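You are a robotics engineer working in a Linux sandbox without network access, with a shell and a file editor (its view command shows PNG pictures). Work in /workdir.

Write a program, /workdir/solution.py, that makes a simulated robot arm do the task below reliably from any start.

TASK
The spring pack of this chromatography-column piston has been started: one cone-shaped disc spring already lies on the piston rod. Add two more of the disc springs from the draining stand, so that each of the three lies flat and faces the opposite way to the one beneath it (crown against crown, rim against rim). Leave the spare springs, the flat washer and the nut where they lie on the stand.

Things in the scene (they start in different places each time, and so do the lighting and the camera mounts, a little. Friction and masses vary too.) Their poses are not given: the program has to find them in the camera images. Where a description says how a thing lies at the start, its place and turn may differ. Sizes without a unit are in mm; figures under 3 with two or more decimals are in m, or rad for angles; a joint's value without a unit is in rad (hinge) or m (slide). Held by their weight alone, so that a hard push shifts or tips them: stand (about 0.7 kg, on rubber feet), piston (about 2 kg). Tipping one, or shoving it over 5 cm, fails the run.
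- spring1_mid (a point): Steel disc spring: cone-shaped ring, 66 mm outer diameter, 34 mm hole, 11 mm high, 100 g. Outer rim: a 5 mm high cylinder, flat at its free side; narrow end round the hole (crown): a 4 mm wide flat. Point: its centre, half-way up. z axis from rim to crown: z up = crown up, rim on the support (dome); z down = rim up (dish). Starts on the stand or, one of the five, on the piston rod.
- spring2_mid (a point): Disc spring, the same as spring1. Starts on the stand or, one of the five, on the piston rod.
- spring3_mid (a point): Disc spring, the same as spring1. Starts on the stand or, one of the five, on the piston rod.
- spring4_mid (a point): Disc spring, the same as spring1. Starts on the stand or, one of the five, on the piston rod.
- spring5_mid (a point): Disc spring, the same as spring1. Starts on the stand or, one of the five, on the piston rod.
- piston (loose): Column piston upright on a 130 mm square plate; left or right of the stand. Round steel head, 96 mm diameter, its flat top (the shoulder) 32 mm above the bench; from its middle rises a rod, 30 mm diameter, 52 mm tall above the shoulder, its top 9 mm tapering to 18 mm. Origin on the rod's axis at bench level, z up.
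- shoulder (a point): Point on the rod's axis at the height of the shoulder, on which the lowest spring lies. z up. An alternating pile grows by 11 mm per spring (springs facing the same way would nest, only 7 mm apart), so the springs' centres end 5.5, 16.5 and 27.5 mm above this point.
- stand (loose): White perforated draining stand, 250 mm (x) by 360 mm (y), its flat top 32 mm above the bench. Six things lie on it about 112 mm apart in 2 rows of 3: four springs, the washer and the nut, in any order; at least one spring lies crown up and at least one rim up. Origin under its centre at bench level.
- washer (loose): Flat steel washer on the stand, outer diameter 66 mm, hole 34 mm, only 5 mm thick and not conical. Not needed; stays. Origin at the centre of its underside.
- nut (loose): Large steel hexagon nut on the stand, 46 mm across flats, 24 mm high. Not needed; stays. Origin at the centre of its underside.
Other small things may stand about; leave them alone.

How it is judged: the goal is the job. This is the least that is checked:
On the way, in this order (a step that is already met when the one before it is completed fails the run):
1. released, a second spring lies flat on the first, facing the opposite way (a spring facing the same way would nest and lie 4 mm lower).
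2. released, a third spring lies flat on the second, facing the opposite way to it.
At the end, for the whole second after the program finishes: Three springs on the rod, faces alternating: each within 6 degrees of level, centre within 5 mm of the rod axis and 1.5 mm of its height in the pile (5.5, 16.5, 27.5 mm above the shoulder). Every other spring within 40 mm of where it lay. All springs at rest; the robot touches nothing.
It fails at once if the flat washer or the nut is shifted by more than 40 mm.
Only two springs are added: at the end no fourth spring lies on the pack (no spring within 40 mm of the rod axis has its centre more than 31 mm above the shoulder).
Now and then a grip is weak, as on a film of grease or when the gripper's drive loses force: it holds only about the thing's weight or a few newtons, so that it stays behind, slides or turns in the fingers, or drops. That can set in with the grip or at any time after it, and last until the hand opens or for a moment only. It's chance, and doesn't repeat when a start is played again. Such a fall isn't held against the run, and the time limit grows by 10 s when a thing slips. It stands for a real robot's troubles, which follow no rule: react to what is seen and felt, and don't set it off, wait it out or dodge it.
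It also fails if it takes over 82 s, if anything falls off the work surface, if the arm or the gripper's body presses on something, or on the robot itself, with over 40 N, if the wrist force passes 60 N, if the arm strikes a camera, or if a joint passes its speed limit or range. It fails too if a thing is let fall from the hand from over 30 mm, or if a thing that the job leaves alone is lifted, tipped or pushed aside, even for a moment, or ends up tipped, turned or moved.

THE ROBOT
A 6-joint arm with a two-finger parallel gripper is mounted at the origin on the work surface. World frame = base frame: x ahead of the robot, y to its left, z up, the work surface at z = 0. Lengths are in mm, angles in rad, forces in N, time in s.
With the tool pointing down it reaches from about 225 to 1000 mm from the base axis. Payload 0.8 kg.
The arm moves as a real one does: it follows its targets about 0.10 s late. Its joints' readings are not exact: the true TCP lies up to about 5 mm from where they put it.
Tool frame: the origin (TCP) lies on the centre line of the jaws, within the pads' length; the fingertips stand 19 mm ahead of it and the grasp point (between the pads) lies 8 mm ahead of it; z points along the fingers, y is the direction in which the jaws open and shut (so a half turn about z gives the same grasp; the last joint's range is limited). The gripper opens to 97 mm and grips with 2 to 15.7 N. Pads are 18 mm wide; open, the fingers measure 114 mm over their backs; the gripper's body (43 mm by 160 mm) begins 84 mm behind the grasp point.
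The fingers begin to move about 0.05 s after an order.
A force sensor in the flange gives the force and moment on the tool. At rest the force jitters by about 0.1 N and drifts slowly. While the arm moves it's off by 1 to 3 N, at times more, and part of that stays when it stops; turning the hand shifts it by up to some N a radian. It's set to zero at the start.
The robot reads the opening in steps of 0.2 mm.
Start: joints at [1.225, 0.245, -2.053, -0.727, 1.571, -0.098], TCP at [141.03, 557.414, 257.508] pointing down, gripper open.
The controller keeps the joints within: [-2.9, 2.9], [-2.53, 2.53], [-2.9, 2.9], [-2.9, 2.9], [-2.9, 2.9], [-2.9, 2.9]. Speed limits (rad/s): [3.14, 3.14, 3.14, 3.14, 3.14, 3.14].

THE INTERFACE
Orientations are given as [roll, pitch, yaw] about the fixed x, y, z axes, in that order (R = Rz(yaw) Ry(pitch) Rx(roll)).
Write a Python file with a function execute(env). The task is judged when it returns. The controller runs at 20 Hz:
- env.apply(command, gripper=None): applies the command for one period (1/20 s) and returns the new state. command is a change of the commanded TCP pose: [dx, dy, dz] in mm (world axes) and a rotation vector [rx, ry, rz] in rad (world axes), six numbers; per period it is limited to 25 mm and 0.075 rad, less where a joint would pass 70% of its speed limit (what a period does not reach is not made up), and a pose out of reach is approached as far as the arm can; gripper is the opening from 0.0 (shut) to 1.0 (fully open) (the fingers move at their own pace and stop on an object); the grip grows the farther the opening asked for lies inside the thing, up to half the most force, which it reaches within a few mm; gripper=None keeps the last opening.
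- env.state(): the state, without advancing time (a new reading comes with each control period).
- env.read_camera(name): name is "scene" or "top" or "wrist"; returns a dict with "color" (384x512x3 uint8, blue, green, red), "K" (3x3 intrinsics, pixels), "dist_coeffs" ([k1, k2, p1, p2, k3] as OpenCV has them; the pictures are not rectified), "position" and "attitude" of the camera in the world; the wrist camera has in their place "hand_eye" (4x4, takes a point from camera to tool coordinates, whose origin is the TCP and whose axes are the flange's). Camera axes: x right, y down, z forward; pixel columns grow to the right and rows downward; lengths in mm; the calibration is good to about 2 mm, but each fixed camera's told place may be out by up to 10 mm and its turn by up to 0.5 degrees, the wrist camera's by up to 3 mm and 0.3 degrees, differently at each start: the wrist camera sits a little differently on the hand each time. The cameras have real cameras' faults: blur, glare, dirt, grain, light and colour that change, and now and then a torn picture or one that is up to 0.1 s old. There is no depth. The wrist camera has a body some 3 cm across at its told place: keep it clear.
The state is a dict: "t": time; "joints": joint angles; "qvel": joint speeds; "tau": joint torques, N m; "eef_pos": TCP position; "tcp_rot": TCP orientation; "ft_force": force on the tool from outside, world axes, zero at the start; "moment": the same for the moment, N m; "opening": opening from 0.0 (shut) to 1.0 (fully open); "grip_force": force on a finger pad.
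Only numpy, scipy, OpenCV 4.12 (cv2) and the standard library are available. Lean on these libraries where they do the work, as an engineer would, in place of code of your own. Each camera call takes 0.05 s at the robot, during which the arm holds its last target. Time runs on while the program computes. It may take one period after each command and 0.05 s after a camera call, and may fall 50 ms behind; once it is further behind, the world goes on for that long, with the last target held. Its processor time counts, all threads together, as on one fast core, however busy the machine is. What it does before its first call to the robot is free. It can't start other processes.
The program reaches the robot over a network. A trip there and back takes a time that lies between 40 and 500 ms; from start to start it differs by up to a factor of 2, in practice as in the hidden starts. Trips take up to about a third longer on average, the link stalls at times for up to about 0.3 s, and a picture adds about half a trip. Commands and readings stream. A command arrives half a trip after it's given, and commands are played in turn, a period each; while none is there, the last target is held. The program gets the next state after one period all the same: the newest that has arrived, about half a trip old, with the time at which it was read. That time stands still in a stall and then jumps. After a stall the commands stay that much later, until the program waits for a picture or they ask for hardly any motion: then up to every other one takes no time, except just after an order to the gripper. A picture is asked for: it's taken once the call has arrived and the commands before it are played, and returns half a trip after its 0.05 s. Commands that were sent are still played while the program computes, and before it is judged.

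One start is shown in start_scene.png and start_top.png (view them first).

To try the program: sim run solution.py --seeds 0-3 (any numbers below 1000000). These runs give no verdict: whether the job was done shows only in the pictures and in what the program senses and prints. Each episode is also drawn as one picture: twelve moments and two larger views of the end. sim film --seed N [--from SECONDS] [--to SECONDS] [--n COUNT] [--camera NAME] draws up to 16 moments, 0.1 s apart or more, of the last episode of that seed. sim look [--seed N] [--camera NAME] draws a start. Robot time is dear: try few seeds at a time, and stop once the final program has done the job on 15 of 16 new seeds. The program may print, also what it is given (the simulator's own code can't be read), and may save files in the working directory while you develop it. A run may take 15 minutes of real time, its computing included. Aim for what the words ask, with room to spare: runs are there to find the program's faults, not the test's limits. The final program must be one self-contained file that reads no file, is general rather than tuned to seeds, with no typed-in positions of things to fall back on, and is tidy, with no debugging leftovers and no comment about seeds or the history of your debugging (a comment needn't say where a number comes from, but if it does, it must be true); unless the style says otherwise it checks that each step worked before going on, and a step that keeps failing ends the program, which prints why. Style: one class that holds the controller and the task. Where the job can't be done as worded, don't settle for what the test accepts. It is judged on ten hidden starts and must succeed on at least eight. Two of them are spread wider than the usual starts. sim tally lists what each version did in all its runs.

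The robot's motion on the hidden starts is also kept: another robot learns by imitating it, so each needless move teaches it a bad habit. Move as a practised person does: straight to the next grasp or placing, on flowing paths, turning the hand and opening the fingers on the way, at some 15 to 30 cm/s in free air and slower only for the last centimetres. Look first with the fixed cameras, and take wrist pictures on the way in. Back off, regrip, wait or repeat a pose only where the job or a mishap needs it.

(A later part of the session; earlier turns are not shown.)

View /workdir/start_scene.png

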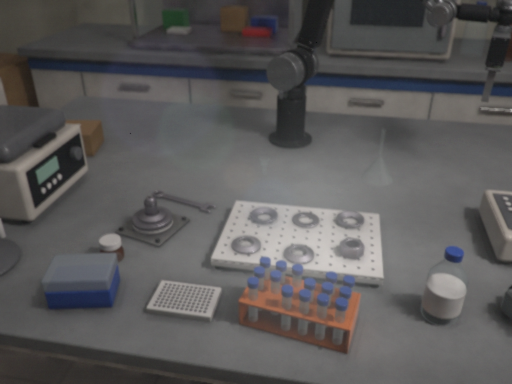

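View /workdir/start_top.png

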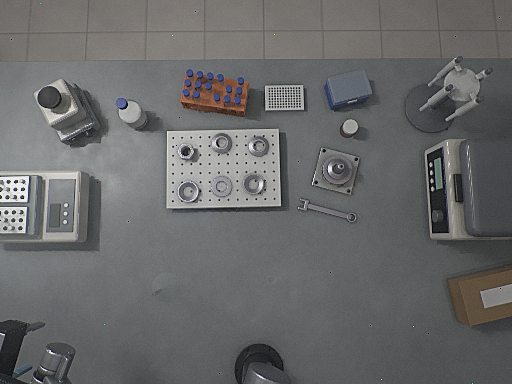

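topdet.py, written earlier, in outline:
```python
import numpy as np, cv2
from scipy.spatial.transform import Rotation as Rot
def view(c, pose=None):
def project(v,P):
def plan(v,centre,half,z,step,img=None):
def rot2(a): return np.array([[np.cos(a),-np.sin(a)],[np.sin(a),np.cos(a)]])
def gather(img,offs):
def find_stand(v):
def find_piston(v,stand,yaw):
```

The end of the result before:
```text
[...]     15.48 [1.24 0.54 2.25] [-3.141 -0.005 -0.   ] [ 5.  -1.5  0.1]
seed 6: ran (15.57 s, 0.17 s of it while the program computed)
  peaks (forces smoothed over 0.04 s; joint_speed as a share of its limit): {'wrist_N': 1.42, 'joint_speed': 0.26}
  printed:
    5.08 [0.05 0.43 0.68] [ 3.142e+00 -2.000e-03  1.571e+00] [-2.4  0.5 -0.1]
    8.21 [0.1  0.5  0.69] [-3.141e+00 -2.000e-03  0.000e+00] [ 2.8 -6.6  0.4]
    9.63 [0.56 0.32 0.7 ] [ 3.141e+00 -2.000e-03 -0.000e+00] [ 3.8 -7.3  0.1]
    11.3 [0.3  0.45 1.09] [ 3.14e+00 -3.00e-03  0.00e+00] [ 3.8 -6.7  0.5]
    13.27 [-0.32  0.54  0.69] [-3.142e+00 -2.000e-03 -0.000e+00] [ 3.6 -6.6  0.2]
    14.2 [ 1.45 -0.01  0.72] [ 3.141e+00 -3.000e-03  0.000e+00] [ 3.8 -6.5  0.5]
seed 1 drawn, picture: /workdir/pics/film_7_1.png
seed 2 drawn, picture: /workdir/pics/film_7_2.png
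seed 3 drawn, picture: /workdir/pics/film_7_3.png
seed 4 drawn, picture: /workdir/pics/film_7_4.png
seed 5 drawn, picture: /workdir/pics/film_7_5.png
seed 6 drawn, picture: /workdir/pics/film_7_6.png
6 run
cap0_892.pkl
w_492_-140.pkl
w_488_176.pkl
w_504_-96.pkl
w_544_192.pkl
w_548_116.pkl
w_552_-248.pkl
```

```bash
cd /workdir; python3 -c "
import cv2,numpy as np,pickle,glob
D=[pickle.load(open(f,'rb')) for f in sorted(glob.glob('d/w_*'))]
for n,ks in (('m',(0,1,2)),('m2',(3,4,5))):
  cv2.imwrite(n+'.png',np.vstack([np.hstack([d['w'][k][0]['color'] for k in ks]) for d in D[:4]]))
"
```

View /workdir/m.png

View /workdir/m2.png

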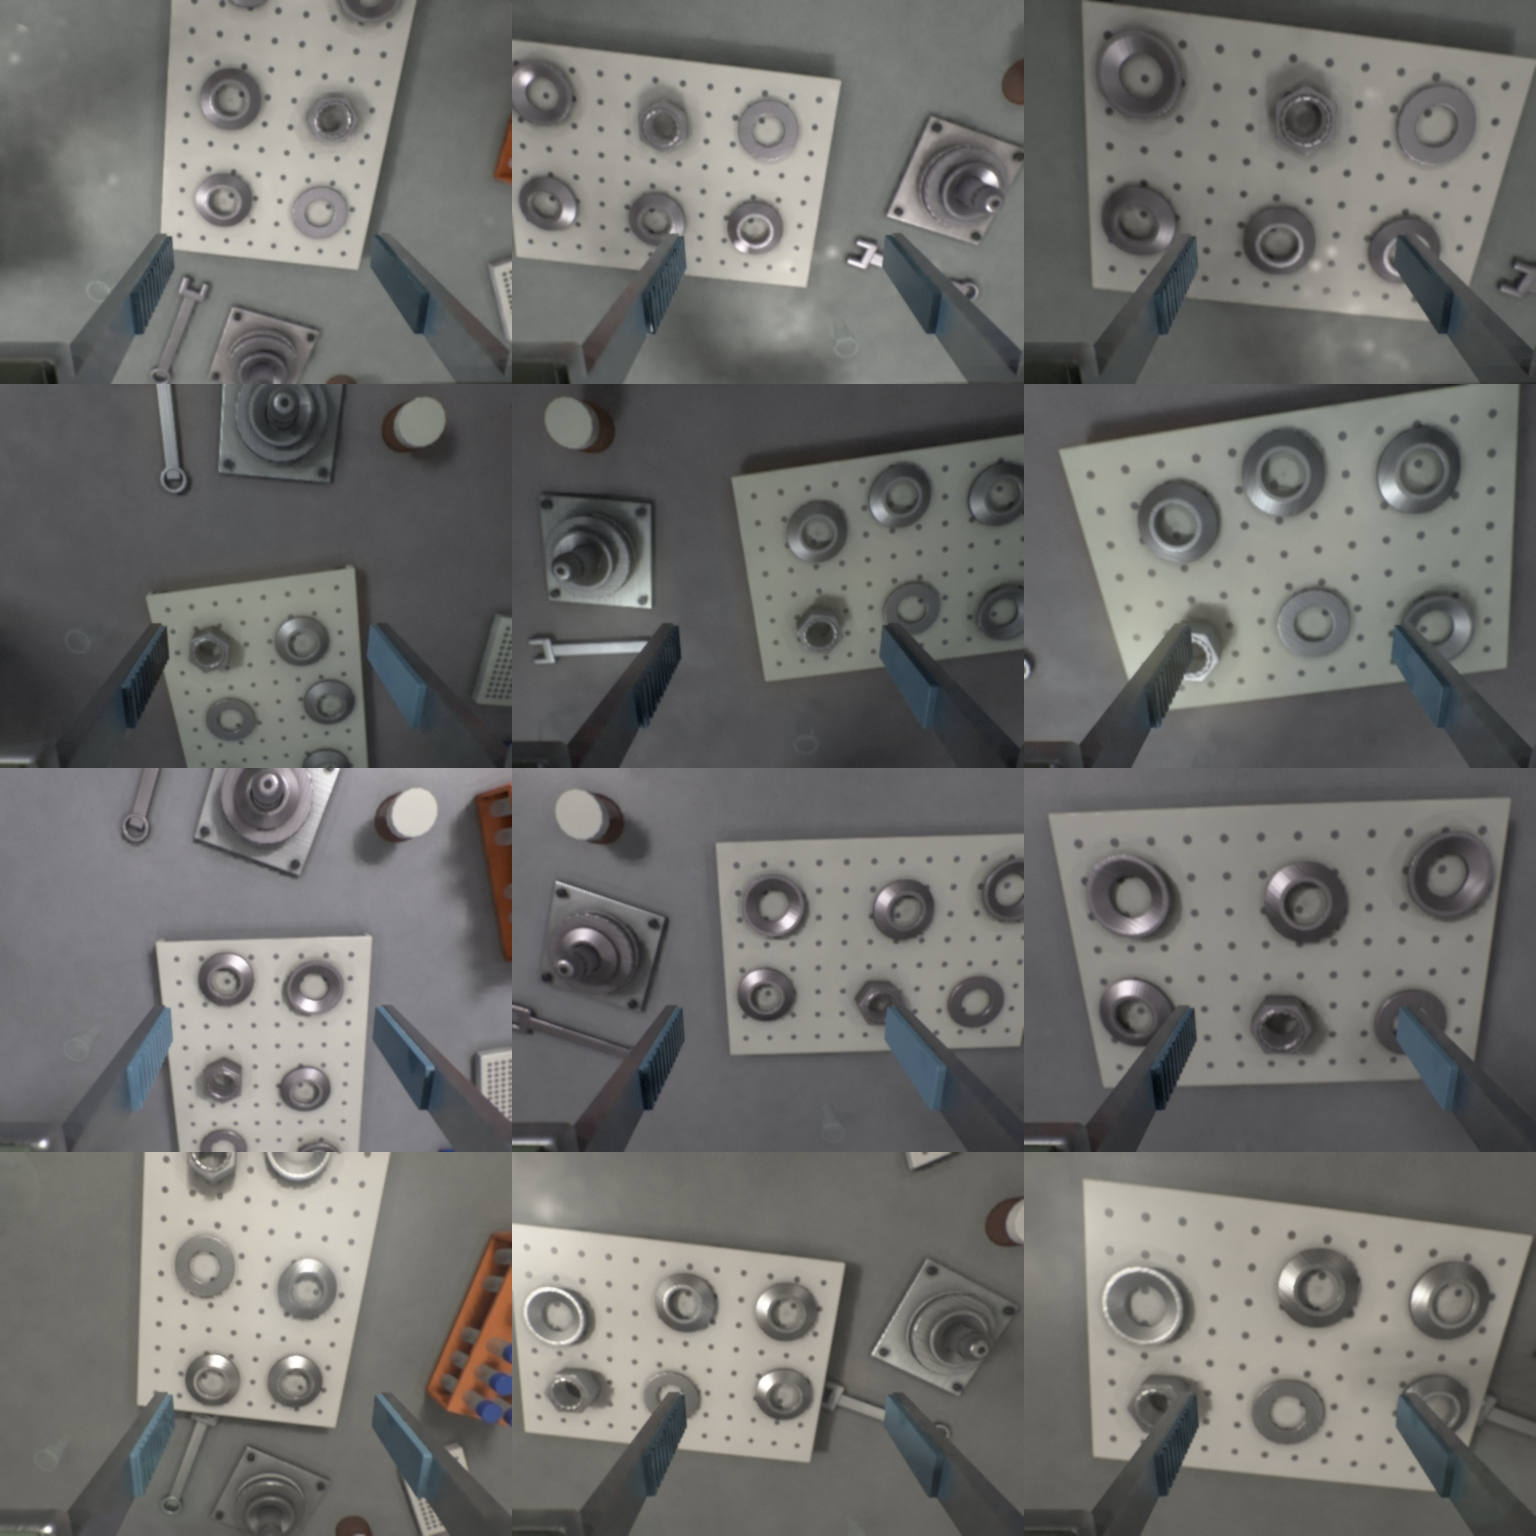

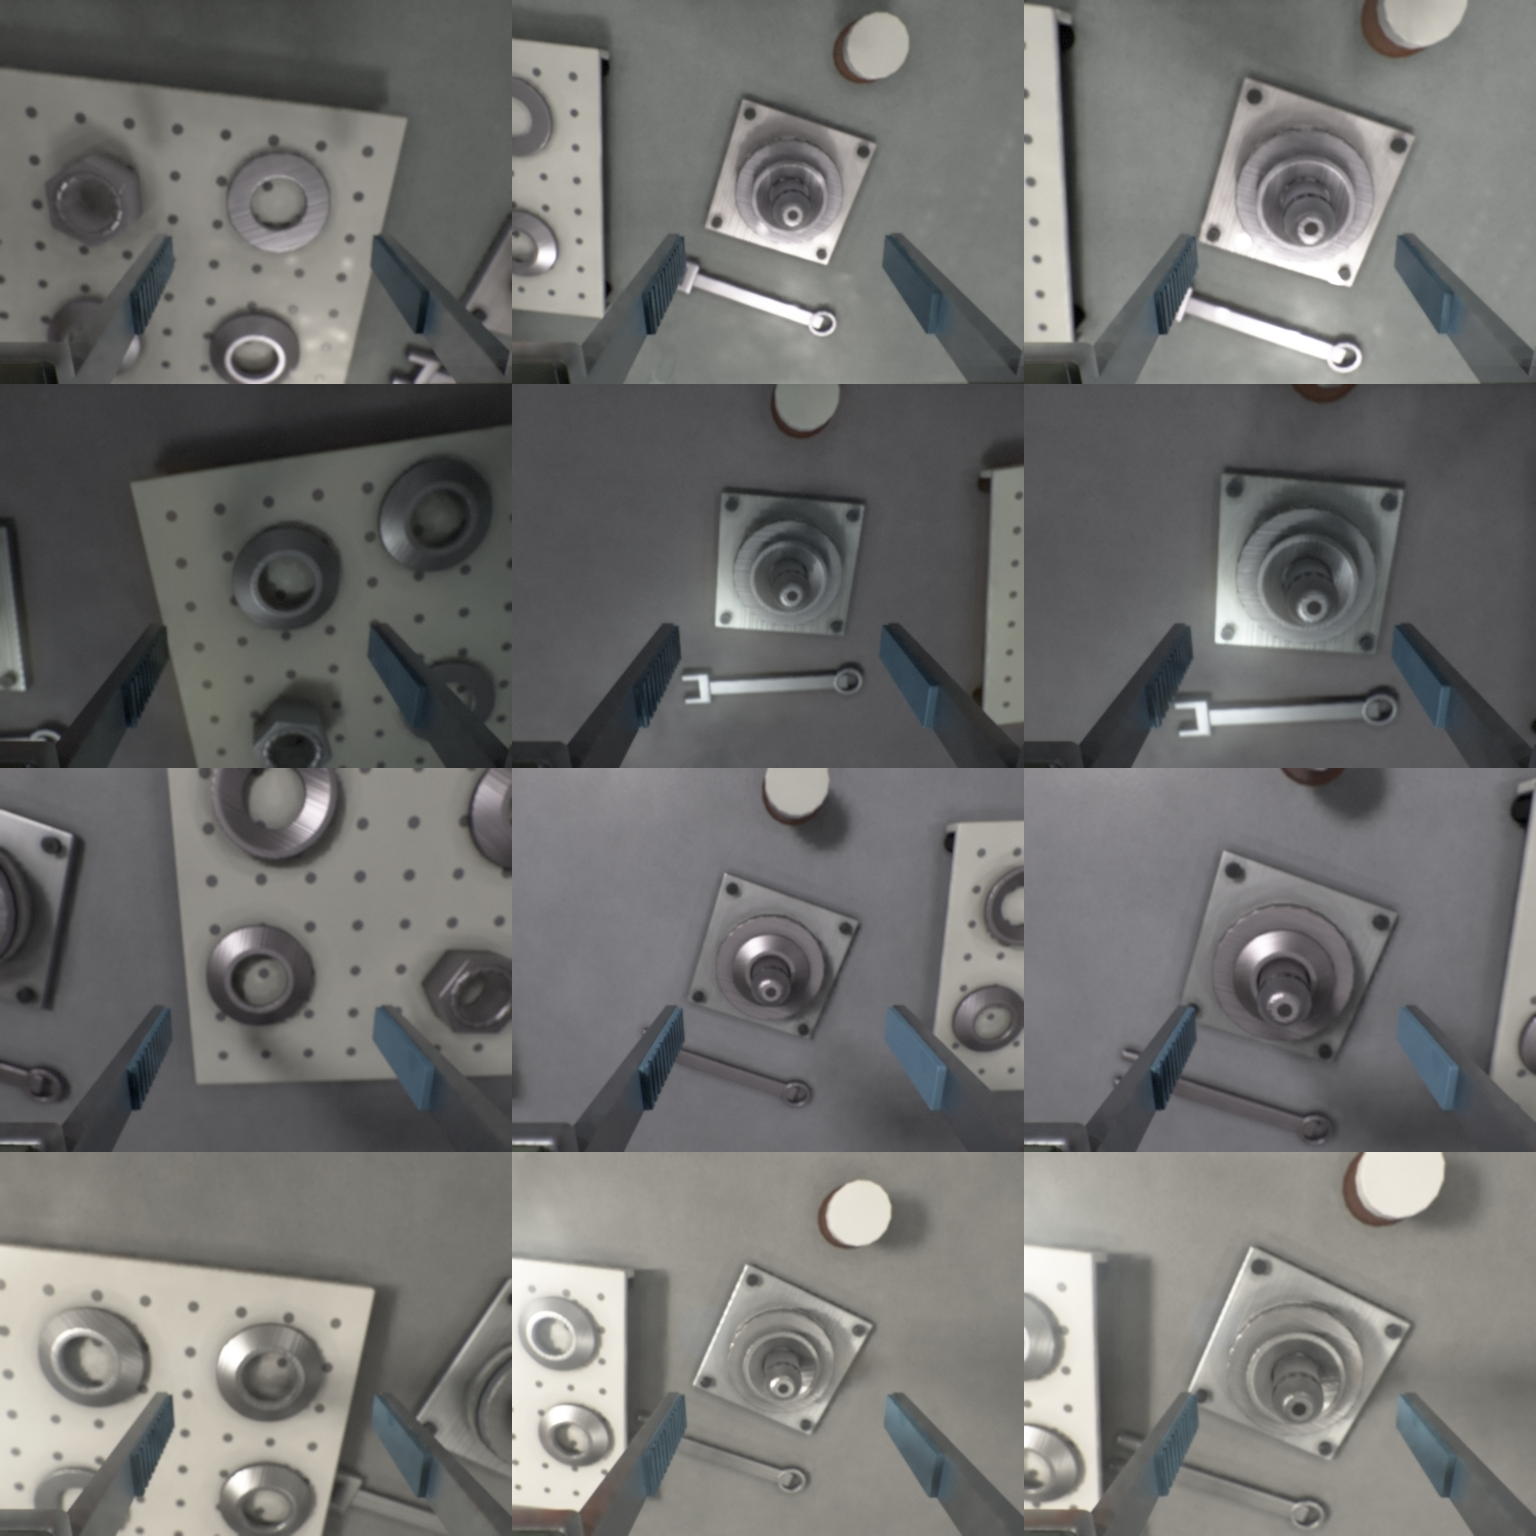

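```bash
cd /workdir; cat > common.py <<'E'
import cv2,numpy as np,pickle,glob
from topdet import *
def pose(s):
    T=np.eye(4); T[:3,:3]=Rot.from_euler('xyz',s['tcp_rot']).as_matrix(); T[:3,3]=s['eef_pos']; return T
def load(): return [pickle.load(open(f,'rb')) for f in sorted(glob.glob('d/w_*'))]
def crop(v,P,mm=60,size=300):
    u=project(v,P); r=mm*v['K'][0,0]/((P-v['p'])@v['R'])[2]; k=size/2/r
    M=np.array([[k,0,size/2-k*u[0]],[0,k,size/2-k*u[1]]])
    im=cv2.warpAffine(v['color'],M,(size,size),flags=cv2.INTER_CUBIC)
    lo,hi=np.percentile(im,(1,99.5)); return np.clip((im-lo)/(hi-lo+1)*255,0,255).astype(np.uint8),M
E
python3 -c "
from common import *
D=load(); rows=[]
for k in (1,4,5):
  rows.append(np.hstack([crop(view(d['w'][k][0],pose(d['w'][k][1])),np.r_[d['pi'],40])[0] for d in D]))
for j in (0,1,2):
  rows.append(np.hstack([crop(view(d['w'][2][0],pose(d['w'][2][1])),np.r_[d['it'][[3,4,5][j]],38],48)[0] for d in D]))
cv2.imwrite('m.png',np.vstack(rows))
"
```

View /workdir/m.png

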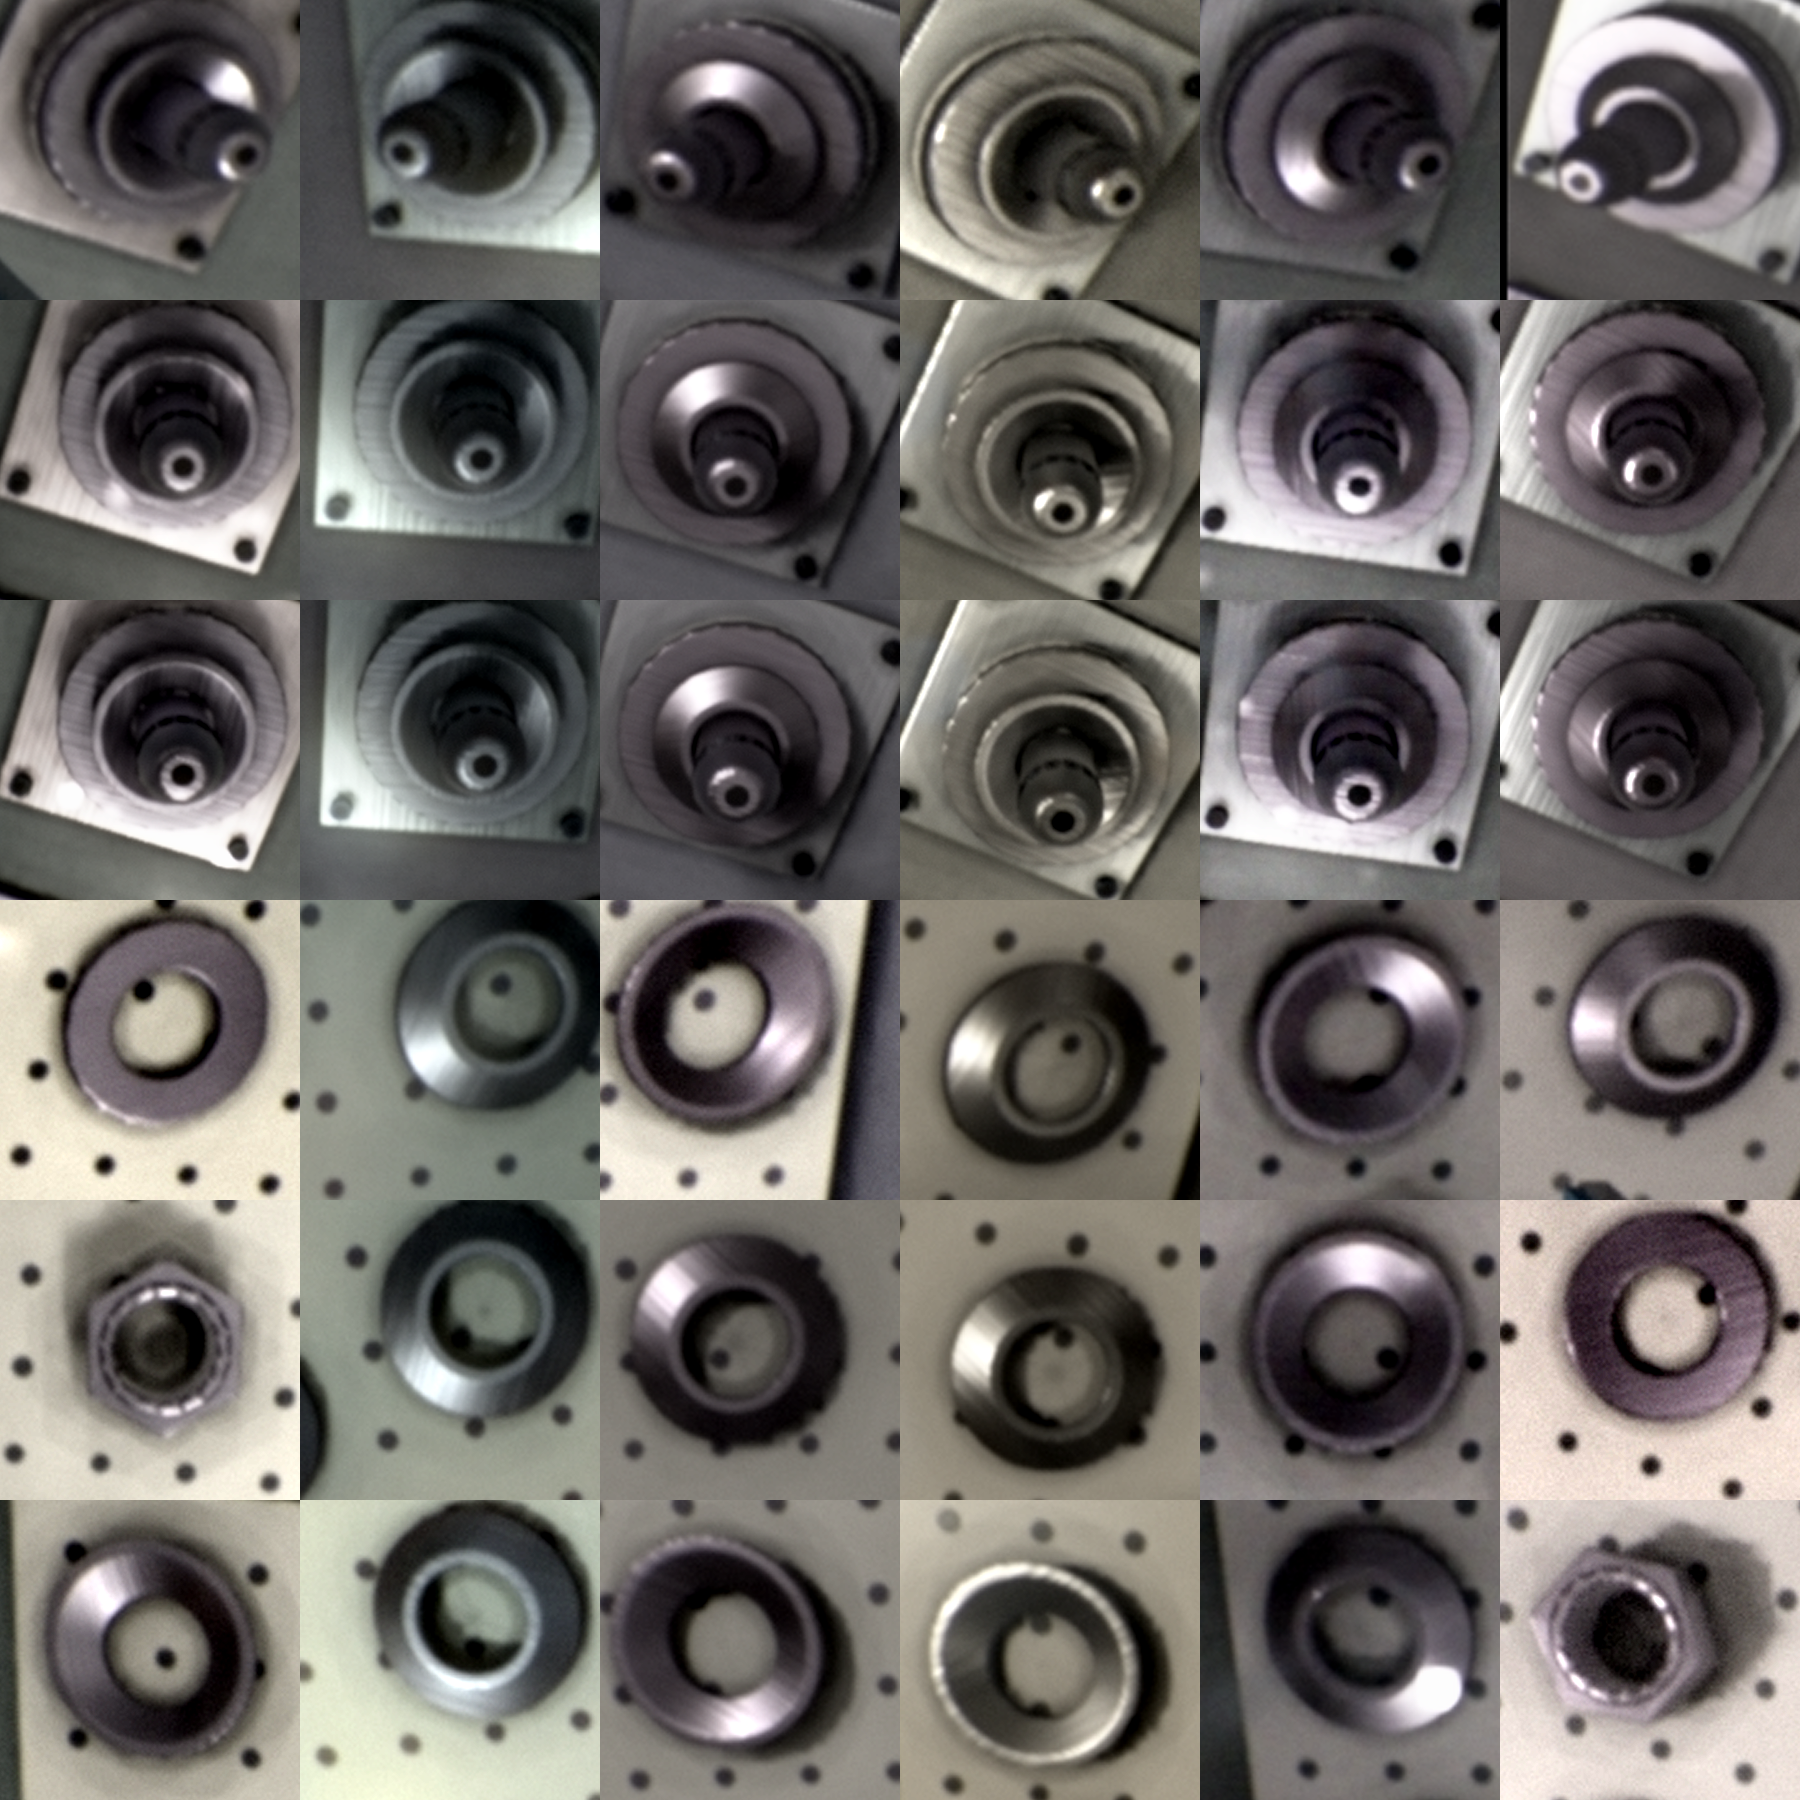

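```bash
cd /workdir; cat > vis.py <<'E'
import itertools
from types import SimpleNamespace

import cv2
import numpy as np
from scipy.spatial.transform import Rotation

UP = np.array([0.0, 0.0, 1.0])

# Heights above the bench, mm.
STAND_TOP = 32.0
SHOULDER = 32.0
ROD_TOP = 84.0
PLATE_TOP = 10.0
STAND_HALF = np.array([125.0, 180.0])
SPRING_HEIGHT = 11.0
SPRING_RADIUS = 33.0
FINGERTIP = 19.0
FULL_OPENING = 97.0

# Outlines (radius, height above the underside) of the turned parts. The nut is taken as round.
DOME = [(33, 0), (33, 5), (21, 11), (17, 11), (17, 6), (29, 0), (33, 0)]
OUTLINES = {
    "dome": DOME,
    "dish": [(r, SPRING_HEIGHT - z) for r, z in DOME],
    "washer": [(33, 0), (33, 5), (17, 5), (17, 0), (33, 0)],
    "nut": [(24.5, 0), (24.5, 24), (17, 24), (14, 21), (14, 0), (24.5, 0)],
}
PISTON = [(48, PLATE_TOP), (48, SHOULDER), (15, SHOULDER), (15, ROD_TOP - 9), (9, ROD_TOP), (4, ROD_TOP), (0, ROD_TOP)]


def turn(angle):
    """Rotation matrix in the plane."""
    return np.array([[np.cos(angle), -np.sin(angle)], [np.sin(angle), np.cos(angle)]])


def make_view(picture, rotation, position):
    """A picture with its camera pose, its gradients and a mask of usable pixels."""
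    grey = cv2.cvtColor(picture["color"], cv2.COLOR_BGR2GRAY).astype(np.float32)
    smooth = cv2.GaussianBlur(grey, (0, 0), 0.7)
    slope = np.dstack([cv2.Sobel(smooth, cv2.CV_32F, *d, scale=1 / 8) for d in ((1, 0), (0, 1))])
    slope /= cv2.GaussianBlur(grey, (0, 0), 8)[..., None] + 10
    return SimpleNamespace(R=rotation, p=np.asarray(position, float), K=picture["K"], dist=picture["dist_coeffs"],
                           grey=grey, slope=slope, usable=np.ones(grey.shape, np.uint8))


def project(view, points):
    """Pixels of world points."""
    local = (np.reshape(points, (-1, 3)) - view.p) @ view.R
    return cv2.projectPoints(local, np.zeros(3), np.zeros(3), view.K, view.dist)[0][:, 0]


def rays(view, pixels):
    """World directions of the rays through pixels."""
    flat = cv2.undistortPoints(np.reshape(pixels, (-1, 1, 2)).astype(float), view.K, view.dist)[:, 0]
    return np.c_[flat, np.ones(len(flat))] @ view.R.T


def is_usable(view, pixels):
    return cv2.remap(view.usable, pixels[None].astype(np.float32), None, cv2.INTER_NEAREST)[0] > 0


def mask_out(view, points):
    """Mark the pixels covered by the convex hull of world points as unusable."""
    cv2.fillConvexPoly(view.usable, cv2.convexHull(np.rint(project(view, points)).astype(np.int32)), 0)


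def circle(radius, height, count=48):
    """Points and tangents of a level circle about the z axis."""
    a = np.linspace(0, 2 * np.pi, count, endpoint=False)
    return (np.c_[radius * np.cos(a), radius * np.sin(a), np.full(count, height)],
            np.c_[-np.sin(a), np.cos(a), np.zeros(count)])


def cast(outline, eye, directions):
    """Ray parameter (inf for a miss) and outline segment of the first hit on a turned part."""
    dxy, dz = directions[:, :2], directions[:, 2]
    hits = []
    with np.errstate(invalid="ignore", divide="ignore"):
        for (r0, z0), (r1, z1) in zip(outline, outline[1:]):
            if z0 == z1:
                t = (z0 - eye[2]) / dz
                r = np.hypot(eye[0] + t * dxy[:, 0], eye[1] + t * dxy[:, 1])
                hits.append(np.where((r - r0) * (r - r1) <= 0, t, np.inf))
                continue
            k = (r1 - r0) / (z1 - z0)
            r_eye = r0 + k * (eye[2] - z0)
            a = (dxy ** 2).sum(1) - (k * dz) ** 2
            b = dxy @ eye[:2] - r_eye * k * dz
            root = np.sqrt(b * b - a * (eye[:2] @ eye[:2] - r_eye ** 2))
            t = (np.array([root, -root]) - b) / a
            z = eye[2] + t * dz
            hits.append(np.where((z - z0) * (z - z1) <= 0, t, np.inf).min(0))
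    return np.min(hits, 0), np.argmin(hits, 0)


def unhidden(view, points, solids):
    """Which world points the camera sees past the solids, given as (outline, origin, rotation)."""
    seen = is_usable(view, project(view, points))
    for outline, origin, rotation in solids:
        seen &= cast(outline, (view.p - origin) @ rotation, (points - view.p) @ rotation)[0] > 0.998
    return seen


def align(view, points, tangents, motions, reach, weights=None):
    """Amounts of the motions that lay model edges best on the picture's edges, and the edge strength there.

    Each motion is the displacement of the points per unit; the first two are searched over +-reach.
    """
    pixels = project(view, points)
    along = project(view, points + 0.1 * tangents) - pixels
    along = (along / np.linalg.norm(along, axis=1, keepdims=True)).astype(np.float32)
    flow = np.array([(project(view, points + 0.1 * m) - pixels).ravel() * 10 for m in motions])

    def strength(trials):
        moved = (pixels.ravel() + trials @ flow).reshape(len(trials), -1, 2).astype(np.float32)
        g = cv2.remap(view.slope, moved, None, cv2.INTER_LINEAR)
        across = np.abs(g[..., 0] * along[:, 1] - g[..., 1] * along[:, 0])
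        lengthwise = np.abs(g[..., 0] * along[:, 0] + g[..., 1] * along[:, 1])
        return np.average(np.log1p(across / 0.02) - np.log1p(lengthwise / 0.02), axis=1, weights=weights)

    pitch = 1.2 / np.abs(flow[:2]).max()
    span = np.arange(-reach, reach + pitch, pitch)
    trials = np.zeros((len(span) ** 2, len(motions)))
    trials[:, :2] = np.dstack(np.meshgrid(span, span)).reshape(-1, 2)
    best = trials[strength(trials).argmax()]
    pattern = np.array(list(itertools.product((0, -1, 1), repeat=len(motions)))) / np.abs(flow).max(1)
    for step in (1.0, 0.5, 0.25, 0.12):
        for _ in range(3):
            scores = strength(best + step * pattern)
            best = best + step * pattern[scores.argmax()]
            if scores.argmax() == 0:
                break
    return best, scores.max()


def fit_part(view, kind, origin, reach, rotation=np.eye(3), depth=False, tilt=False, solids=()):
    """Pose of a turned part near a guess; its distance and tilt are fitted only on request."""
    outline = OUTLINES[kind]
    local, tangents = map(np.vstack, zip(*(circle(r, z) for r, z in outline[:-1])))
    score = share = 0.0
    for search in (reach, 0.0):
        points = origin + local @ rotation.T
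        seen = unhidden(view, points, [(outline, origin, rotation), *solids])
        if seen.sum() < 30:
            score = 0.0
            break
        motions = [np.array([1.0, 0, 0]), np.array([0, 1.0, 0])]
        centre = origin + rotation[:, 2] * SPRING_HEIGHT / 2
        sight = (centre - view.p) / (centre - view.p)[2]
        if depth:
            motions.append(sight)
        if tilt:
            motions += [np.cross(axis, points[seen] - centre) for axis in np.eye(3)[:2]]
        amounts, score = align(view, points[seen], tangents[seen] @ rotation.T, motions, search)
        centre = centre + np.r_[amounts[:2], 0] + (amounts[2] * sight if depth else 0)
        if tilt:
            rotation = Rotation.from_rotvec([*amounts[-2:], 0]).as_matrix() @ rotation
        origin = centre - rotation[:, 2] * SPRING_HEIGHT / 2
    share = is_usable(view, project(view, origin + circle(SPRING_RADIUS, 5)[0] @ rotation.T)).mean()
    return SimpleNamespace(kind=kind, origin=origin, rotation=rotation, score=score, share=share)


def shading_misfit(view, parts, solids=()):
    """For each candidate pose of one thing, how badly its faces explain the grey values.

    A flat face is evenly bright; the brightness of a cone or a cylinder varies with the azimuth only.
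    """
    lead = max(parts, key=lambda part: part.score)
    rim = project(view, np.vstack([lead.origin + circle(SPRING_RADIUS, z)[0] @ lead.rotation.T for z in (2, 9)]))
    low = np.clip(rim.min(0).astype(int) - 3, 0, None)
    high = np.minimum(rim.max(0).astype(int) + 4, view.grey.shape[::-1])
    stride = max(1, int((high - low).max() // 70))
    grid = np.dstack(np.meshgrid(*(np.arange(a, b, stride) for a, b in zip(low, high))))
    pixels, shape = grid.reshape(-1, 2), grid.shape[:2]
    directions = rays(view, pixels)
    values = np.log(view.grey[pixels[:, 1], pixels[:, 0]] + 10)
    hidden = np.full(len(pixels), np.inf)
    for outline, origin, rotation in solids:
        hidden = np.minimum(hidden, cast(outline, (view.p - origin) @ rotation, directions @ rotation)[0])
    designs, covered = [], []
    for part in parts:
        outline = OUTLINES[part.kind]
        eye, local = (view.p - part.origin) @ part.rotation, directions @ part.rotation
        t, face = cast(outline, eye, local)
        hit = t < hidden
        spot = eye + np.where(hit, t, -eye[2] / local[:, 2])[:, None] * local
        azimuth = np.arctan2(spot[:, 1], spot[:, 0])
        waves = np.array([np.ones_like(azimuth)] + [f(k * azimuth) for k in range(1, 6) for f in (np.cos, np.sin)])
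        inner = np.hypot(spot[:, 0], spot[:, 1]) < 22
        columns = [waves[:3] * (~hit & inner), waves[:5] * (~hit & ~inner)]
        for k, ((r0, z0), (r1, z1)) in enumerate(zip(outline, outline[1:])):
            if (hit & (face == k)).any():
                columns.append(waves[:3 if z0 == z1 else 5 if r0 == r1 else 11] * (hit & (face == k)))
        columns = np.vstack(columns).T.reshape(*shape, -1).astype(np.float32)
        designs.append(cv2.GaussianBlur(columns, (0, 0), 1.0 / stride).reshape(len(pixels), -1))
        covered.append(hit)
    chosen = np.any(covered, 0) & (view.usable[pixels[:, 1], pixels[:, 0]] > 0)
    misfits = []
    for design in designs:
        a, b = design[chosen].astype(float), values[chosen]
        fitted = a @ np.linalg.solve(a.T @ a + 1e-3 * np.eye(a.shape[1]), a.T @ b)
        misfits.append(np.abs(fitted - b).mean())
    return np.array(misfits)


def wrist_view(picture, state):
    tool = Rotation.from_euler("xyz", state["tcp_rot"]).as_matrix()
    mount = picture["hand_eye"]
    view = make_view(picture, tool @ mount[:3, :3], state["eef_pos"] + tool @ mount[:3, 3])
    half = state["opening"] * FULL_OPENING / 2
    for side in (1, -1):
        corners = [(x * w, side * (half + y), z) for z, w, back in ((FINGERTIP + 2, 12, 12), (-65, 18, 22))
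                   for x in (1, -1) for y in (-3, back)]
        mask_out(view, state["eef_pos"] + np.array(corners) @ tool.T)
    return view
E
cat > t1.py <<'E'
import pickle,glob,time,sys
from vis import *
np.set_printoptions(precision=2,suppress=True,linewidth=200)
D=[pickle.load(open(f,'rb')) for f in sorted(glob.glob('d/w_*'))]
def crop(v,color,P,mm=50,size=200,pts=None):
    u=project(v,P)[0]; r=mm*v.K[0,0]/((P-v.p)@v.R)[2]; k=size/2/r
    M=np.array([[k,0,size/2-k*u[0]],[0,k,size/2-k*u[1]]])
    im=cv2.warpAffine(color,M,(size,size),flags=cv2.INTER_CUBIC)
    lo,hi=np.percentile(im,(1,99.5)); im=np.clip((im-lo)/(hi-lo+1)*255,0,255).astype(np.uint8)
    if pts is not None and len(pts):
        for q in project(v,pts)@M[:,:2].T+M[:,2]: cv2.circle(im,tuple(np.rint(q).astype(int)),0 if size<300 else 1,(0,255,0),-1)
    return im
def edgepts(v,p,solids=()):
    o=OUTLINES[p.kind]; P=p.origin+np.vstack([circle(r,z)[0] for r,z in o[:-1]])@p.rotation.T
    return P[unhidden(v,P,[(o,p.origin,p.rotation),*solids])]
if __name__=='__main__':
  rows=[]
  for i,d in enumerate(D):
    row=[]
    for j,it in enumerate(d['it']):
        for k in (2,1,0,3):
            v=wrist_view(*d['w'][k]); o=np.r_[it,32]
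            if is_usable(v,project(v,o+circle(33,5)[0])).mean()<0.6: continue
            t=time.time()
            ps=[fit_part(v,kind,o,20) for kind in OUTLINES]; t1=time.time()
            m=shading_misfit(v,ps); t2=time.time()
            b=ps[m.argmin()]; f=fit_part(v,b.kind,b.origin,1,depth=True)
            print(i,j,k,'%-6s'%b.kind,np.array([p.score for p in ps]),m/m.min(),'%.3f'%m.min(),'%.2f'%b.share,b.origin[:2]-it,f.origin-o,'%.3f %.3f'%(t1-t,t2-t1))
  v=wrist_view(*D[0]['w'][2]); im=D[0]['w'][2][0]['color'].copy(); im[v.usable==0,2]=200; cv2.imwrite('m.png',im)
E
OMP_NUM_THREADS=1 python3 t1.py
```

View /workdir/m.png

```text
0 0 1 dome   [1.29 0.86 1.16 0.71] [1.   1.97 2.46 1.72] 0.058 1.00 [ 5.7  -6.89] [ 9.01 -7.01  8.15] 0.120 0.017
0 0 0 dome   [1.12 0.74 0.97 0.66] [1.   1.73 2.15 1.75] 0.054 1.00 [ 6.18 -5.3 ] [ 6.62 -3.57  4.94] 0.045 0.014
0 0 3 dome   [1.55 0.84 1.15 0.84] [1.   2.04 2.31 2.4 ] 0.086 0.81 [ 5.57 -7.01] [ 4.75 -7.01 -1.08] 0.793 0.027
0 1 2 dome   [1.43 0.85 1.12 0.82] [1.   2.8  2.9  2.04] 0.045 1.00 [ 6.51 -5.25] [ 9.11 -5.33  5.77] 0.058 0.021
0 1 1 dome   [0.8  0.77 0.88 0.43] [1.   1.06 1.5  1.17] 0.045 0.69 [ 6.97 -7.1 ] [ 10.61 -11.03  11.29] 0.037 0.015
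0 1 0 dome   [1.11 0.83 1.08 0.7 ] [1.   1.97 2.75 1.83] 0.043 1.00 [ 6.8  -4.64] [ 6.94 -4.67 13.35] 0.048 0.015
0 2 2 dome   [0.8  0.72 0.82 0.49] [1.   1.43 1.22 1.56] 0.059 0.73 [ 5.55 -1.99] [ 4.62  0.13 -3.75] 0.049 0.022
0 2 1 dome   [0.8  0.69 0.96 0.51] [1.   1.37 1.65 1.65] 0.063 1.00 [ 6.25 -1.95] [ 5.35  0.35 -3.07] 0.042 0.015
0 3 2 nut    [0.66 0.74 0.84 0.54] [1.44 1.05 1.26 1.  ] 0.041 1.00 [9.52 4.49] [ 9.41  3.93 -0.83] 0.064 0.035
0 3 1 dome   [0.66 0.67 0.77 0.59] [1.   1.16 1.39 1.05] 0.030 1.00 [10.78 -5.63] [ 9.99 -4.87 -7.22] 0.050 0.015
0 3 0 nut    [0.67 0.79 0.8  0.5 ] [1.13 1.06 1.07 1.  ] 0.031 1.00 [4.12 1.75] [ 1.18  7.57 14.84] 0.044 0.014
0 3 3 nut    [0.71 0.78 0.86 0.64] [1.41 1.6  1.5  1.  ] 0.052 1.00 [14.08 -4.54] [13.37 -4.64 -2.49] 0.905 0.047
0 4 2 nut    [0.68 0.65 0.73 0.69] [1.17 1.11 1.28 1.  ] 0.069 1.00 [ 2.24 -2.85] [ 2.65 -2.03  9.1 ] 0.060 0.025
0 4 1 dish   [0.57 0.65 0.66 0.61] [1.47 1.   1.68 1.08] 0.045 1.00 [ 1.93 -2.75] [ -4.27  14.7  -56.71] 0.046 0.016
0 4 0 nut    [0.63 0.72 0.7  0.6 ] [1.31 1.12 1.36 1.  ] 0.055 1.00 [-1.47 -1.09] [-4.72  0.35 29.7 ] 0.042 0.015
0 4 3 dish   [0.49 0.44 0.46 0.45] [1.13 1.   1.13 1.01] 0.070 0.88 [-2.38 -2.16] [ -4.62   3.51 -14.64] 0.094 0.050
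0 5 2 dish   [0.58 0.86 0.81 0.66] [2.26 1.   3.1  2.31] 0.037 1.00 [-0.76 -1.39] [-0.76 -1.46  0.  ] 0.069 0.031
0 5 1 dish   [0.59 0.77 0.87 0.76] [1.63 1.   2.15 1.84] 0.054 0.92 [-1.09 -2.83] [-1.23 -6.32  5.53] 0.047 0.017
1 0 1 dish   [0.64 0.98 1.02 0.72] [1.3  1.   1.71 1.7 ] 0.049 0.75 [ 12.23 -11.82] [ 11.65 -12.92  -1.62] 0.040 0.013
1 1 2 nut    [0.72 0.73 0.84 0.55] [1.18 1.28 1.67 1.  ] 0.045 1.00 [ 17.44 -10.8 ] [ 21.61 -10.56   9.01] 0.051 0.021
1 1 1 dish   [0.69 0.72 0.95 0.47] [1.19 1.   1.15 1.06] 0.036 0.65 [14.03 -9.83] [18.48 -3.94 13.85] 0.029 0.014
1 1 0 washer [0.74 0.81 1.02 0.51] [1.29 1.12 1.   1.6 ] 0.035 1.00 [ 12.68 -14.95] [ 11.93 -18.75  -5.74] 0.040 0.012
1 2 1 nut    [0.73 0.68 0.79 0.82] [1.29 1.2  1.63 1.  ] 0.058 1.00 [ 4.26 -7.02] [ -2.12  -9.51 -13.96] 0.042 0.014
1 2 0 nut    [0.67 0.58 0.74 0.74] [1.3  1.28 1.61 1.  ] 0.059 1.00 [  5.24 -11.98] [ 6.14 -8.31  7.32] 0.040 0.013
1 2 3 dish   [0.64 0.66 0.59 0.72] [1.23 1.   1.25 1.06] 0.076 0.65 [-16.89  -9.27] [-14.46  -9.06   3.2 ] 0.062 0.026
1 3 2 dome   [1.07 0.67 0.86 0.59] [1.   2.38 3.03 2.05] 0.048 1.00 [ 14.03 -15.45] [ 13.87 -13.54   5.54] 0.061 0.029
1 3 1 dome   [0.92 0.59 0.88 0.5 ] [1.   1.53 2.22 1.77] 0.054 0.75 [ 15.27 -16.19] [ 15.16 -17.09  -1.48] 0.043 0.015
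1 3 0 dome   [0.88 0.59 0.93 0.41] [1.   1.37 1.4  1.94] 0.035 0.48 [ 17.56 -19.61] [13.49 -4.62 16.15] 0.032 0.006
1 4 2 dome   [1.14 0.7  0.95 0.69] [1.   2.73 3.3  2.25] 0.043 1.00 [ 12.01 -11.11] [ 11.77 -10.99   7.14] 0.067 0.026
1 4 1 dome   [1.03 0.77 0.97 0.62] [1.   2.53 2.89 2.26] 0.043 1.00 [ 14.22 -11.71] [14.44 -8.59  8.56] 0.045 0.017
1 4 0 dome   [0.95 0.76 1.05 0.62] [1.   2.04 2.35 2.11] 0.037 1.00 [ 14.72 -15.11] [ 13.69 -12.58   3.78] 0.037 0.011
1 4 3 dome   [1.01 0.59 0.84 0.56] [1.   1.74 1.89 1.63] 0.068 1.00 [ 11.72 -12.79] [12.56 -9.59  5.48] 0.260 0.057
1 5 2 dome   [1.14 0.71 0.98 0.66] [1.   2.41 2.5  1.63] 0.047 1.00 [10.   -8.85] [ 12.15 -13.35  13.76] 0.059 0.030
1 5 1 dome   [1.03 0.63 0.85 0.59] [1.   2.79 3.38 2.47] 0.033 1.00 [ 13.   -10.46] [14.65 -8.79 11.92] 0.041 0.016
1 5 0 dome   [0.99 0.78 1.   0.59] [1.   2.38 3.29 2.21] 0.032 1.00 [ 13.73 -13.99] [ 12.54 -10.13   7.18] 0.037 0.014
1 5 3 dome   [1.05 0.66 0.81 0.59] [1.   2.49 2.44 1.92] 0.052 1.00 [ 10.59 -10.39] [13.32 -9.46  8.84] 0.080 0.044
2 0 1 washer [1.02 1.14 1.44 0.64] [1.23 1.11 1.   1.9 ] 0.042 1.00 [4.2 5.9] [ 3.62  4.81 -1.64] 0.039 0.014
2 1 2 nut    [0.77 0.69 0.78 0.77] [1.23 1.09 1.42 1.  ] 0.080 1.00 [ 6.   10.27] [ 8.04 10.39  4.01] 0.051 0.022
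2 1 1 nut    [0.72 0.7  0.82 0.93] [1.46 1.2  1.98 1.  ] 0.062 0.71 [8.88 9.98] [11.22 11.66  5.6 ] 0.030 0.014
2 1 0 nut    [0.64 0.58 0.59 0.74] [1.18 1.16 1.53 1.  ] 0.066 1.00 [10.64  8.89] [11.   17.1  11.07] 0.039 0.013
2 2 1 dome   [1.09 0.8  0.99 0.66] [1.   2.2  2.98 2.13] 0.055 1.00 [5.02 6.51] [6.28 6.26 3.41] 0.040 0.015
2 2 0 dome   [1.13 0.91 1.18 0.7 ] [1.   2.09 2.89 1.83] 0.055 1.00 [6.91 5.89] [7.17 7.13 3.4 ] 0.039 0.015
2 2 3 dome   [1.21 0.68 1.   0.61] [1.   2.4  2.83 2.18] 0.064 1.00 [3.79 6.34] [4.38 6.22 1.92] 0.085 0.040
2 3 2 dish   [0.63 0.96 1.01 0.68] [2.49 1.   3.12 2.4 ] 0.040 1.00 [11.15 11.64] [11.41 13.63  3.87] 0.058 0.029
2 4 2 dome   [1.02 0.69 0.97 0.72] [1.   2.38 3.06 1.97] 0.059 1.00 [2.76 5.37] [ 3.65  5.32 13.52] 0.055 0.026
2 4 1 dome   [1.04 0.82 1.11 0.57] [1.   2.35 3.18 2.41] 0.048 1.00 [5.1 4.1] [6.06 7.29 7.5 ] 0.044 0.016
2 4 0 dome   [1.03 0.75 1.04 0.63] [1.   1.87 2.33 1.8 ] 0.051 1.00 [6.83 3.95] [6.15 6.73 3.82] 0.040 0.013
2 5 2 dish   [0.66 1.05 0.96 0.69] [2.29 1.   2.72 2.06] 0.063 1.00 [1.31 9.28] [1.46 8.69 1.61] 0.060 0.026
2 5 1 dish   [0.54 0.91 0.82 0.61] [2.49 1.   4.07 3.4 ] 0.041 1.00 [3.96 7.4 ] [ -0.74   5.83 -28.09] 0.045 0.017
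2 5 0 dish   [0.66 0.99 0.99 0.7 ] [1.93 1.   3.03 2.46] 0.045 1.00 [5.36 7.25] [4.89 7.75 1.59] 0.038 0.015
2 5 3 dish   [0.66 0.98 0.97 0.47] [2.38 1.   3.09 2.89] 0.057 0.65 [3.55 6.81] [ 3.85  5.64 -9.99] 0.104 0.044
3 0 1 dome   [0.87 0.72 0.92 0.55] [1.   1.8  2.82 1.97] 0.054 1.00 [-5.8  -0.91] [-3.47 -0.73  5.08] 0.040 0.013
3 0 0 dome   [1.06 0.83 1.06 0.58] [1.   2.54 3.6  2.39] 0.041 1.00 [-2.39 -1.35] [-2.43 -1.41  0.  ] 0.038 0.014
3 0 3 dome   [0.84 0.5  0.83 0.52] [1.   1.58 2.02 1.78] 0.074 0.81 [-7.   -0.76] [-9.48 -0.26 -2.77] 0.069 0.026
3 1 2 dish   [0.7  0.86 1.06 0.55] [1.12 1.   1.03 1.16] 0.039 1.00 [-1.91 -1.64] [ 2.88 -0.39  9.48] 0.048 0.021
3 1 0 dome   [0.77 0.78 0.99 0.55] [1.   1.29 1.28 1.49] 0.028 1.00 [ 0.28 -3.99] [-0.02 -4.14 -4.48] 0.044 0.016
3 2 1 nut    [0.61 0.52 0.65 0.88] [1.27 1.32 1.61 1.  ] 0.062 1.00 [-4.    5.29] [-14.53  21.63 -27.01] 0.041 0.013
3 3 2 dome   [1.12 0.67 1.05 0.58] [1.   2.31 3.01 1.84] 0.051 1.00 [-6.02 -0.06] [-5.34  1.4   3.47] 0.055 0.025
3 3 1 dome   [0.83 0.66 0.88 0.63] [1.   1.78 2.96 2.29] 0.050 1.00 [-5.16 -0.51] [-3.72 -0.17  9.14] 0.041 0.017
3 3 0 dome   [0.92 0.81 1.07 0.58] [1.   1.83 2.89 1.81] 0.049 1.00 [-0.39 -0.84] [-1.46  3.01  8.6 ] 0.038 0.013
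3 3 3 dome   [0.95 0.55 0.77 0.43] [1.   2.14 2.54 2.02] 0.055 1.00 [-6.07 -0.64] [-4.04 -0.57  4.79] 0.083 0.041
3 4 2 dome   [0.98 0.75 1.02 0.63] [1.   1.94 2.7  2.05] 0.064 1.00 [-7.39 -1.18] [-7.16 -0.97  1.69] 0.055 0.026
3 4 1 dome   [1.16 0.82 1.09 0.67] [1.   1.71 2.39 1.92] 0.053 1.00 [-6.82 -0.15] [-6.82 -0.15  0.  ] 0.043 0.017
3 4 0 dome   [0.85 0.67 0.94 0.55] [1.   1.98 3.16 2.2 ] 0.036 1.00 [-1.93 -2.6 ] [-2.83 -2.27  6.23] 0.048 0.015
3 4 3 dome   [1.1  0.65 0.82 0.63] [1.   1.82 1.94 1.57] 0.066 0.90 [-7.18  0.63] [-6.02 -1.46  3.78] 0.084 0.045
3 5 2 dish   [0.68 1.11 0.97 0.6 ] [2.21 1.   2.44 2.15] 0.066 1.00 [-4.9   4.33] [-5.47  6.46 -4.97] 0.057 0.025
3 5 1 dish   [0.79 1.22 1.05 0.8 ] [2.33 1.   2.49 2.35] 0.065 1.00 [-4.85  3.05] [-6.19  8.33 -8.38] 0.042 0.015
4 0 1 nut    [0.74 0.8  0.88 0.98] [1.36 1.12 1.41 1.  ] 0.067 1.00 [31.24 23.01] [28.62 22.79 -5.31] 0.043 0.013
4 0 0 dish   [0.44 0.64 0.77 0.  ] [1.14 1.   1.26 1.51] 0.054 0.96 [31.62 15.59] [ 26.74   5.39 -28.51] 0.035 0.013
4 0 3 dish   [0.29 0.28 0.3  0.14] [1.   1.   1.16 1.24] 0.057 1.00 [20.14 20.51] [19.49 20.45 -4.14] 0.085 0.041
4 1 2 dome   [1.36 0.77 1.11 0.81] [1.   2.25 2.43 1.63] 0.057 1.00 [0.94 0.61] [4.64 0.09 6.8 ] 0.048 0.019
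4 1 0 dome   [1.06 0.72 0.94 0.65] [1.   1.93 2.73 1.92] 0.034 1.00 [5.15 0.49] [ 7.08  0.29 19.09] 0.045 0.016
4 2 1 washer [0.68 0.68 0.84 0.56] [1.2  1.08 1.   1.16] 0.036 1.00 [4.69 3.38] [6.86 0.06 4.72] 0.042 0.014
4 3 2 dish   [0.55 0.95 0.91 0.54] [2.46 1.   3.06 2.54] 0.039 1.00 [ 3.2  -2.62] [ 3.46 -1.97  1.67] 0.062 0.042
4 3 1 dish   [0.56 0.69 0.67 0.42] [1.43 1.   2.29 1.62] 0.040 1.00 [ 1.96 -1.5 ] [ 1.53 -1.53 -1.48] 0.039 0.015
4 3 0 dish   [0.55 0.74 0.74 0.54] [2.02 1.   3.36 2.75] 0.031 1.00 [ 6.09 -2.01] [  9.69  -7.82 -23.1 ] 0.039 0.015
4 4 2 dish   [0.46 0.76 0.72 0.51] [2.63 1.   3.5  3.49] 0.030 1.00 [ 2.75 -2.23] [ 3.39 -2.67 -6.12] 0.068 0.024
4 4 1 dish   [0.55 0.73 0.75 0.49] [1.85 1.   3.29 2.8 ] 0.034 1.00 [ 1.11 -0.8 ] [ 1.31 -2.62  8.57] 0.043 0.016
4 4 0 dish   [0.49 0.72 0.67 0.56] [2.11 1.   3.39 2.83] 0.027 1.00 [ 4.82 -1.69] [ 5.11 -1.82 -1.55] 0.041 0.017
4 5 2 dome   [0.74 0.53 0.7  0.43] [1.   1.46 2.17 1.83] 0.046 1.00 [ 5.29 -6.19] [ 5.76 -7.78  3.45] 0.052 0.025
4 5 1 dome   [0.7  0.53 0.76 0.47] [1.   1.36 1.92 1.75] 0.040 1.00 [ 4.52 -6.12] [ 4.42 -6.09  0.  ] 0.044 0.015
5 0 2 dish   [0.74 1.05 1.11 0.84] [1.35 1.   1.43 1.26] 0.071 0.67 [ 7.2  -5.18] [ 5.8  -5.66 -2.04] 0.047 0.019
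5 0 1 dish   [0.76 1.19 1.16 0.86] [1.74 1.   2.33 2.05] 0.058 0.94 [ 8.79 -4.97] [  1.39 -18.15 -21.21] 0.037 0.014
5 1 2 dish   [0.57 0.97 0.92 0.76] [1.73 1.   2.68 2.21] 0.073 1.00 [ 6.96 -2.87] [ 5.81 -2.8  -1.89] 0.051 0.021
5 1 1 dish   [0.8  1.25 1.03 1.  ] [1.83 1.   2.9  2.05] 0.066 0.79 [ 8.56 -3.07] [ -0.5  -15.19 -30.95] 0.035 0.014
5 1 0 dish   [0.8  1.04 1.12 0.93] [1.54 1.   2.37 1.58] 0.052 1.00 [8.77 1.51] [8.75 2.78 1.91] 0.042 0.011
5 2 2 dome   [1.37 0.77 1.14 0.74] [1.   2.08 2.3  1.65] 0.072 0.85 [ 5.33 -1.07] [ 5.88 -1.68  1.83] 0.051 0.022
5 2 1 dome   [1.15 0.75 1.   0.66] [1.   2.58 3.49 2.65] 0.058 1.00 [ 7.3  -2.83] [ 9.57 -1.   12.13] 0.040 0.015
5 2 0 dome   [1.09 0.87 1.19 0.62] [1.   1.89 2.37 1.55] 0.065 1.00 [7.01 2.2 ] [5.83 6.81 9.13] 0.037 0.013
5 2 3 dome   [0.95 0.62 0.78 0.59] [1.   2.14 2.53 2.05] 0.067 1.00 [ 4.93 -1.77] [ 6.   -1.68  3.36] 0.086 0.039
5 3 2 dome   [1.33 0.7  0.95 0.72] [1.   2.06 2.49 1.83] 0.080 1.00 [ 8.97 -7.6 ] [10.52 -4.21  6.26] 0.055 0.023
5 4 2 dome   [0.67 0.7  0.86 0.58] [1.   1.18 1.07 1.03] 0.053 1.00 [10.46 -7.22] [ 9.22 -5.05  7.35] 0.058 0.026
5 4 1 nut    [0.82 0.79 0.95 0.62] [1.16 1.04 1.3  1.  ] 0.046 1.00 [10.35  3.57] [10.35  2.91 -1.41] 0.046 0.018
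5 4 0 washer [1.11 1.16 1.45 0.78] [1.19 1.02 1.   1.9 ] 0.056 1.00 [10.79 -0.37] [11.22 -1.91 -1.85] 0.039 0.011
5 4 3 dish   [0.62 0.54 0.79 0.45] [1.07 1.   1.2  1.08] 0.046 0.67 [ 9.01 -0.37] [ 8.97 -0.62 -0.4 ] 0.081 0.033
5 5 2 nut    [0.77 0.63 0.73 0.72] [1.22 1.17 1.27 1.  ] 0.087 1.00 [3.52 5.3 ] [ 3.67  7.92 -8.37] 0.063 0.028
5 5 1 nut    [0.64 0.76 0.76 0.68] [1.26 1.05 1.29 1.  ] 0.077 1.00 [6.86 2.39] [ 5.6   8.42 24.25] 0.051 0.018
5 5 0 nut    [0.68 0.8  0.78 0.83] [1.32 1.34 1.6  1.  ] 0.062 0.60 [6.73 6.22] [ 3.38 11.98 10.79] 0.035 0.013
5 5 3 nut    [0.75 0.66 0.74 0.69] [1.26 1.14 1.36 1.  ] 0.084 0.90 [4.13 3.32] [4.06 4.51 5.71] 0.119 0.056
```

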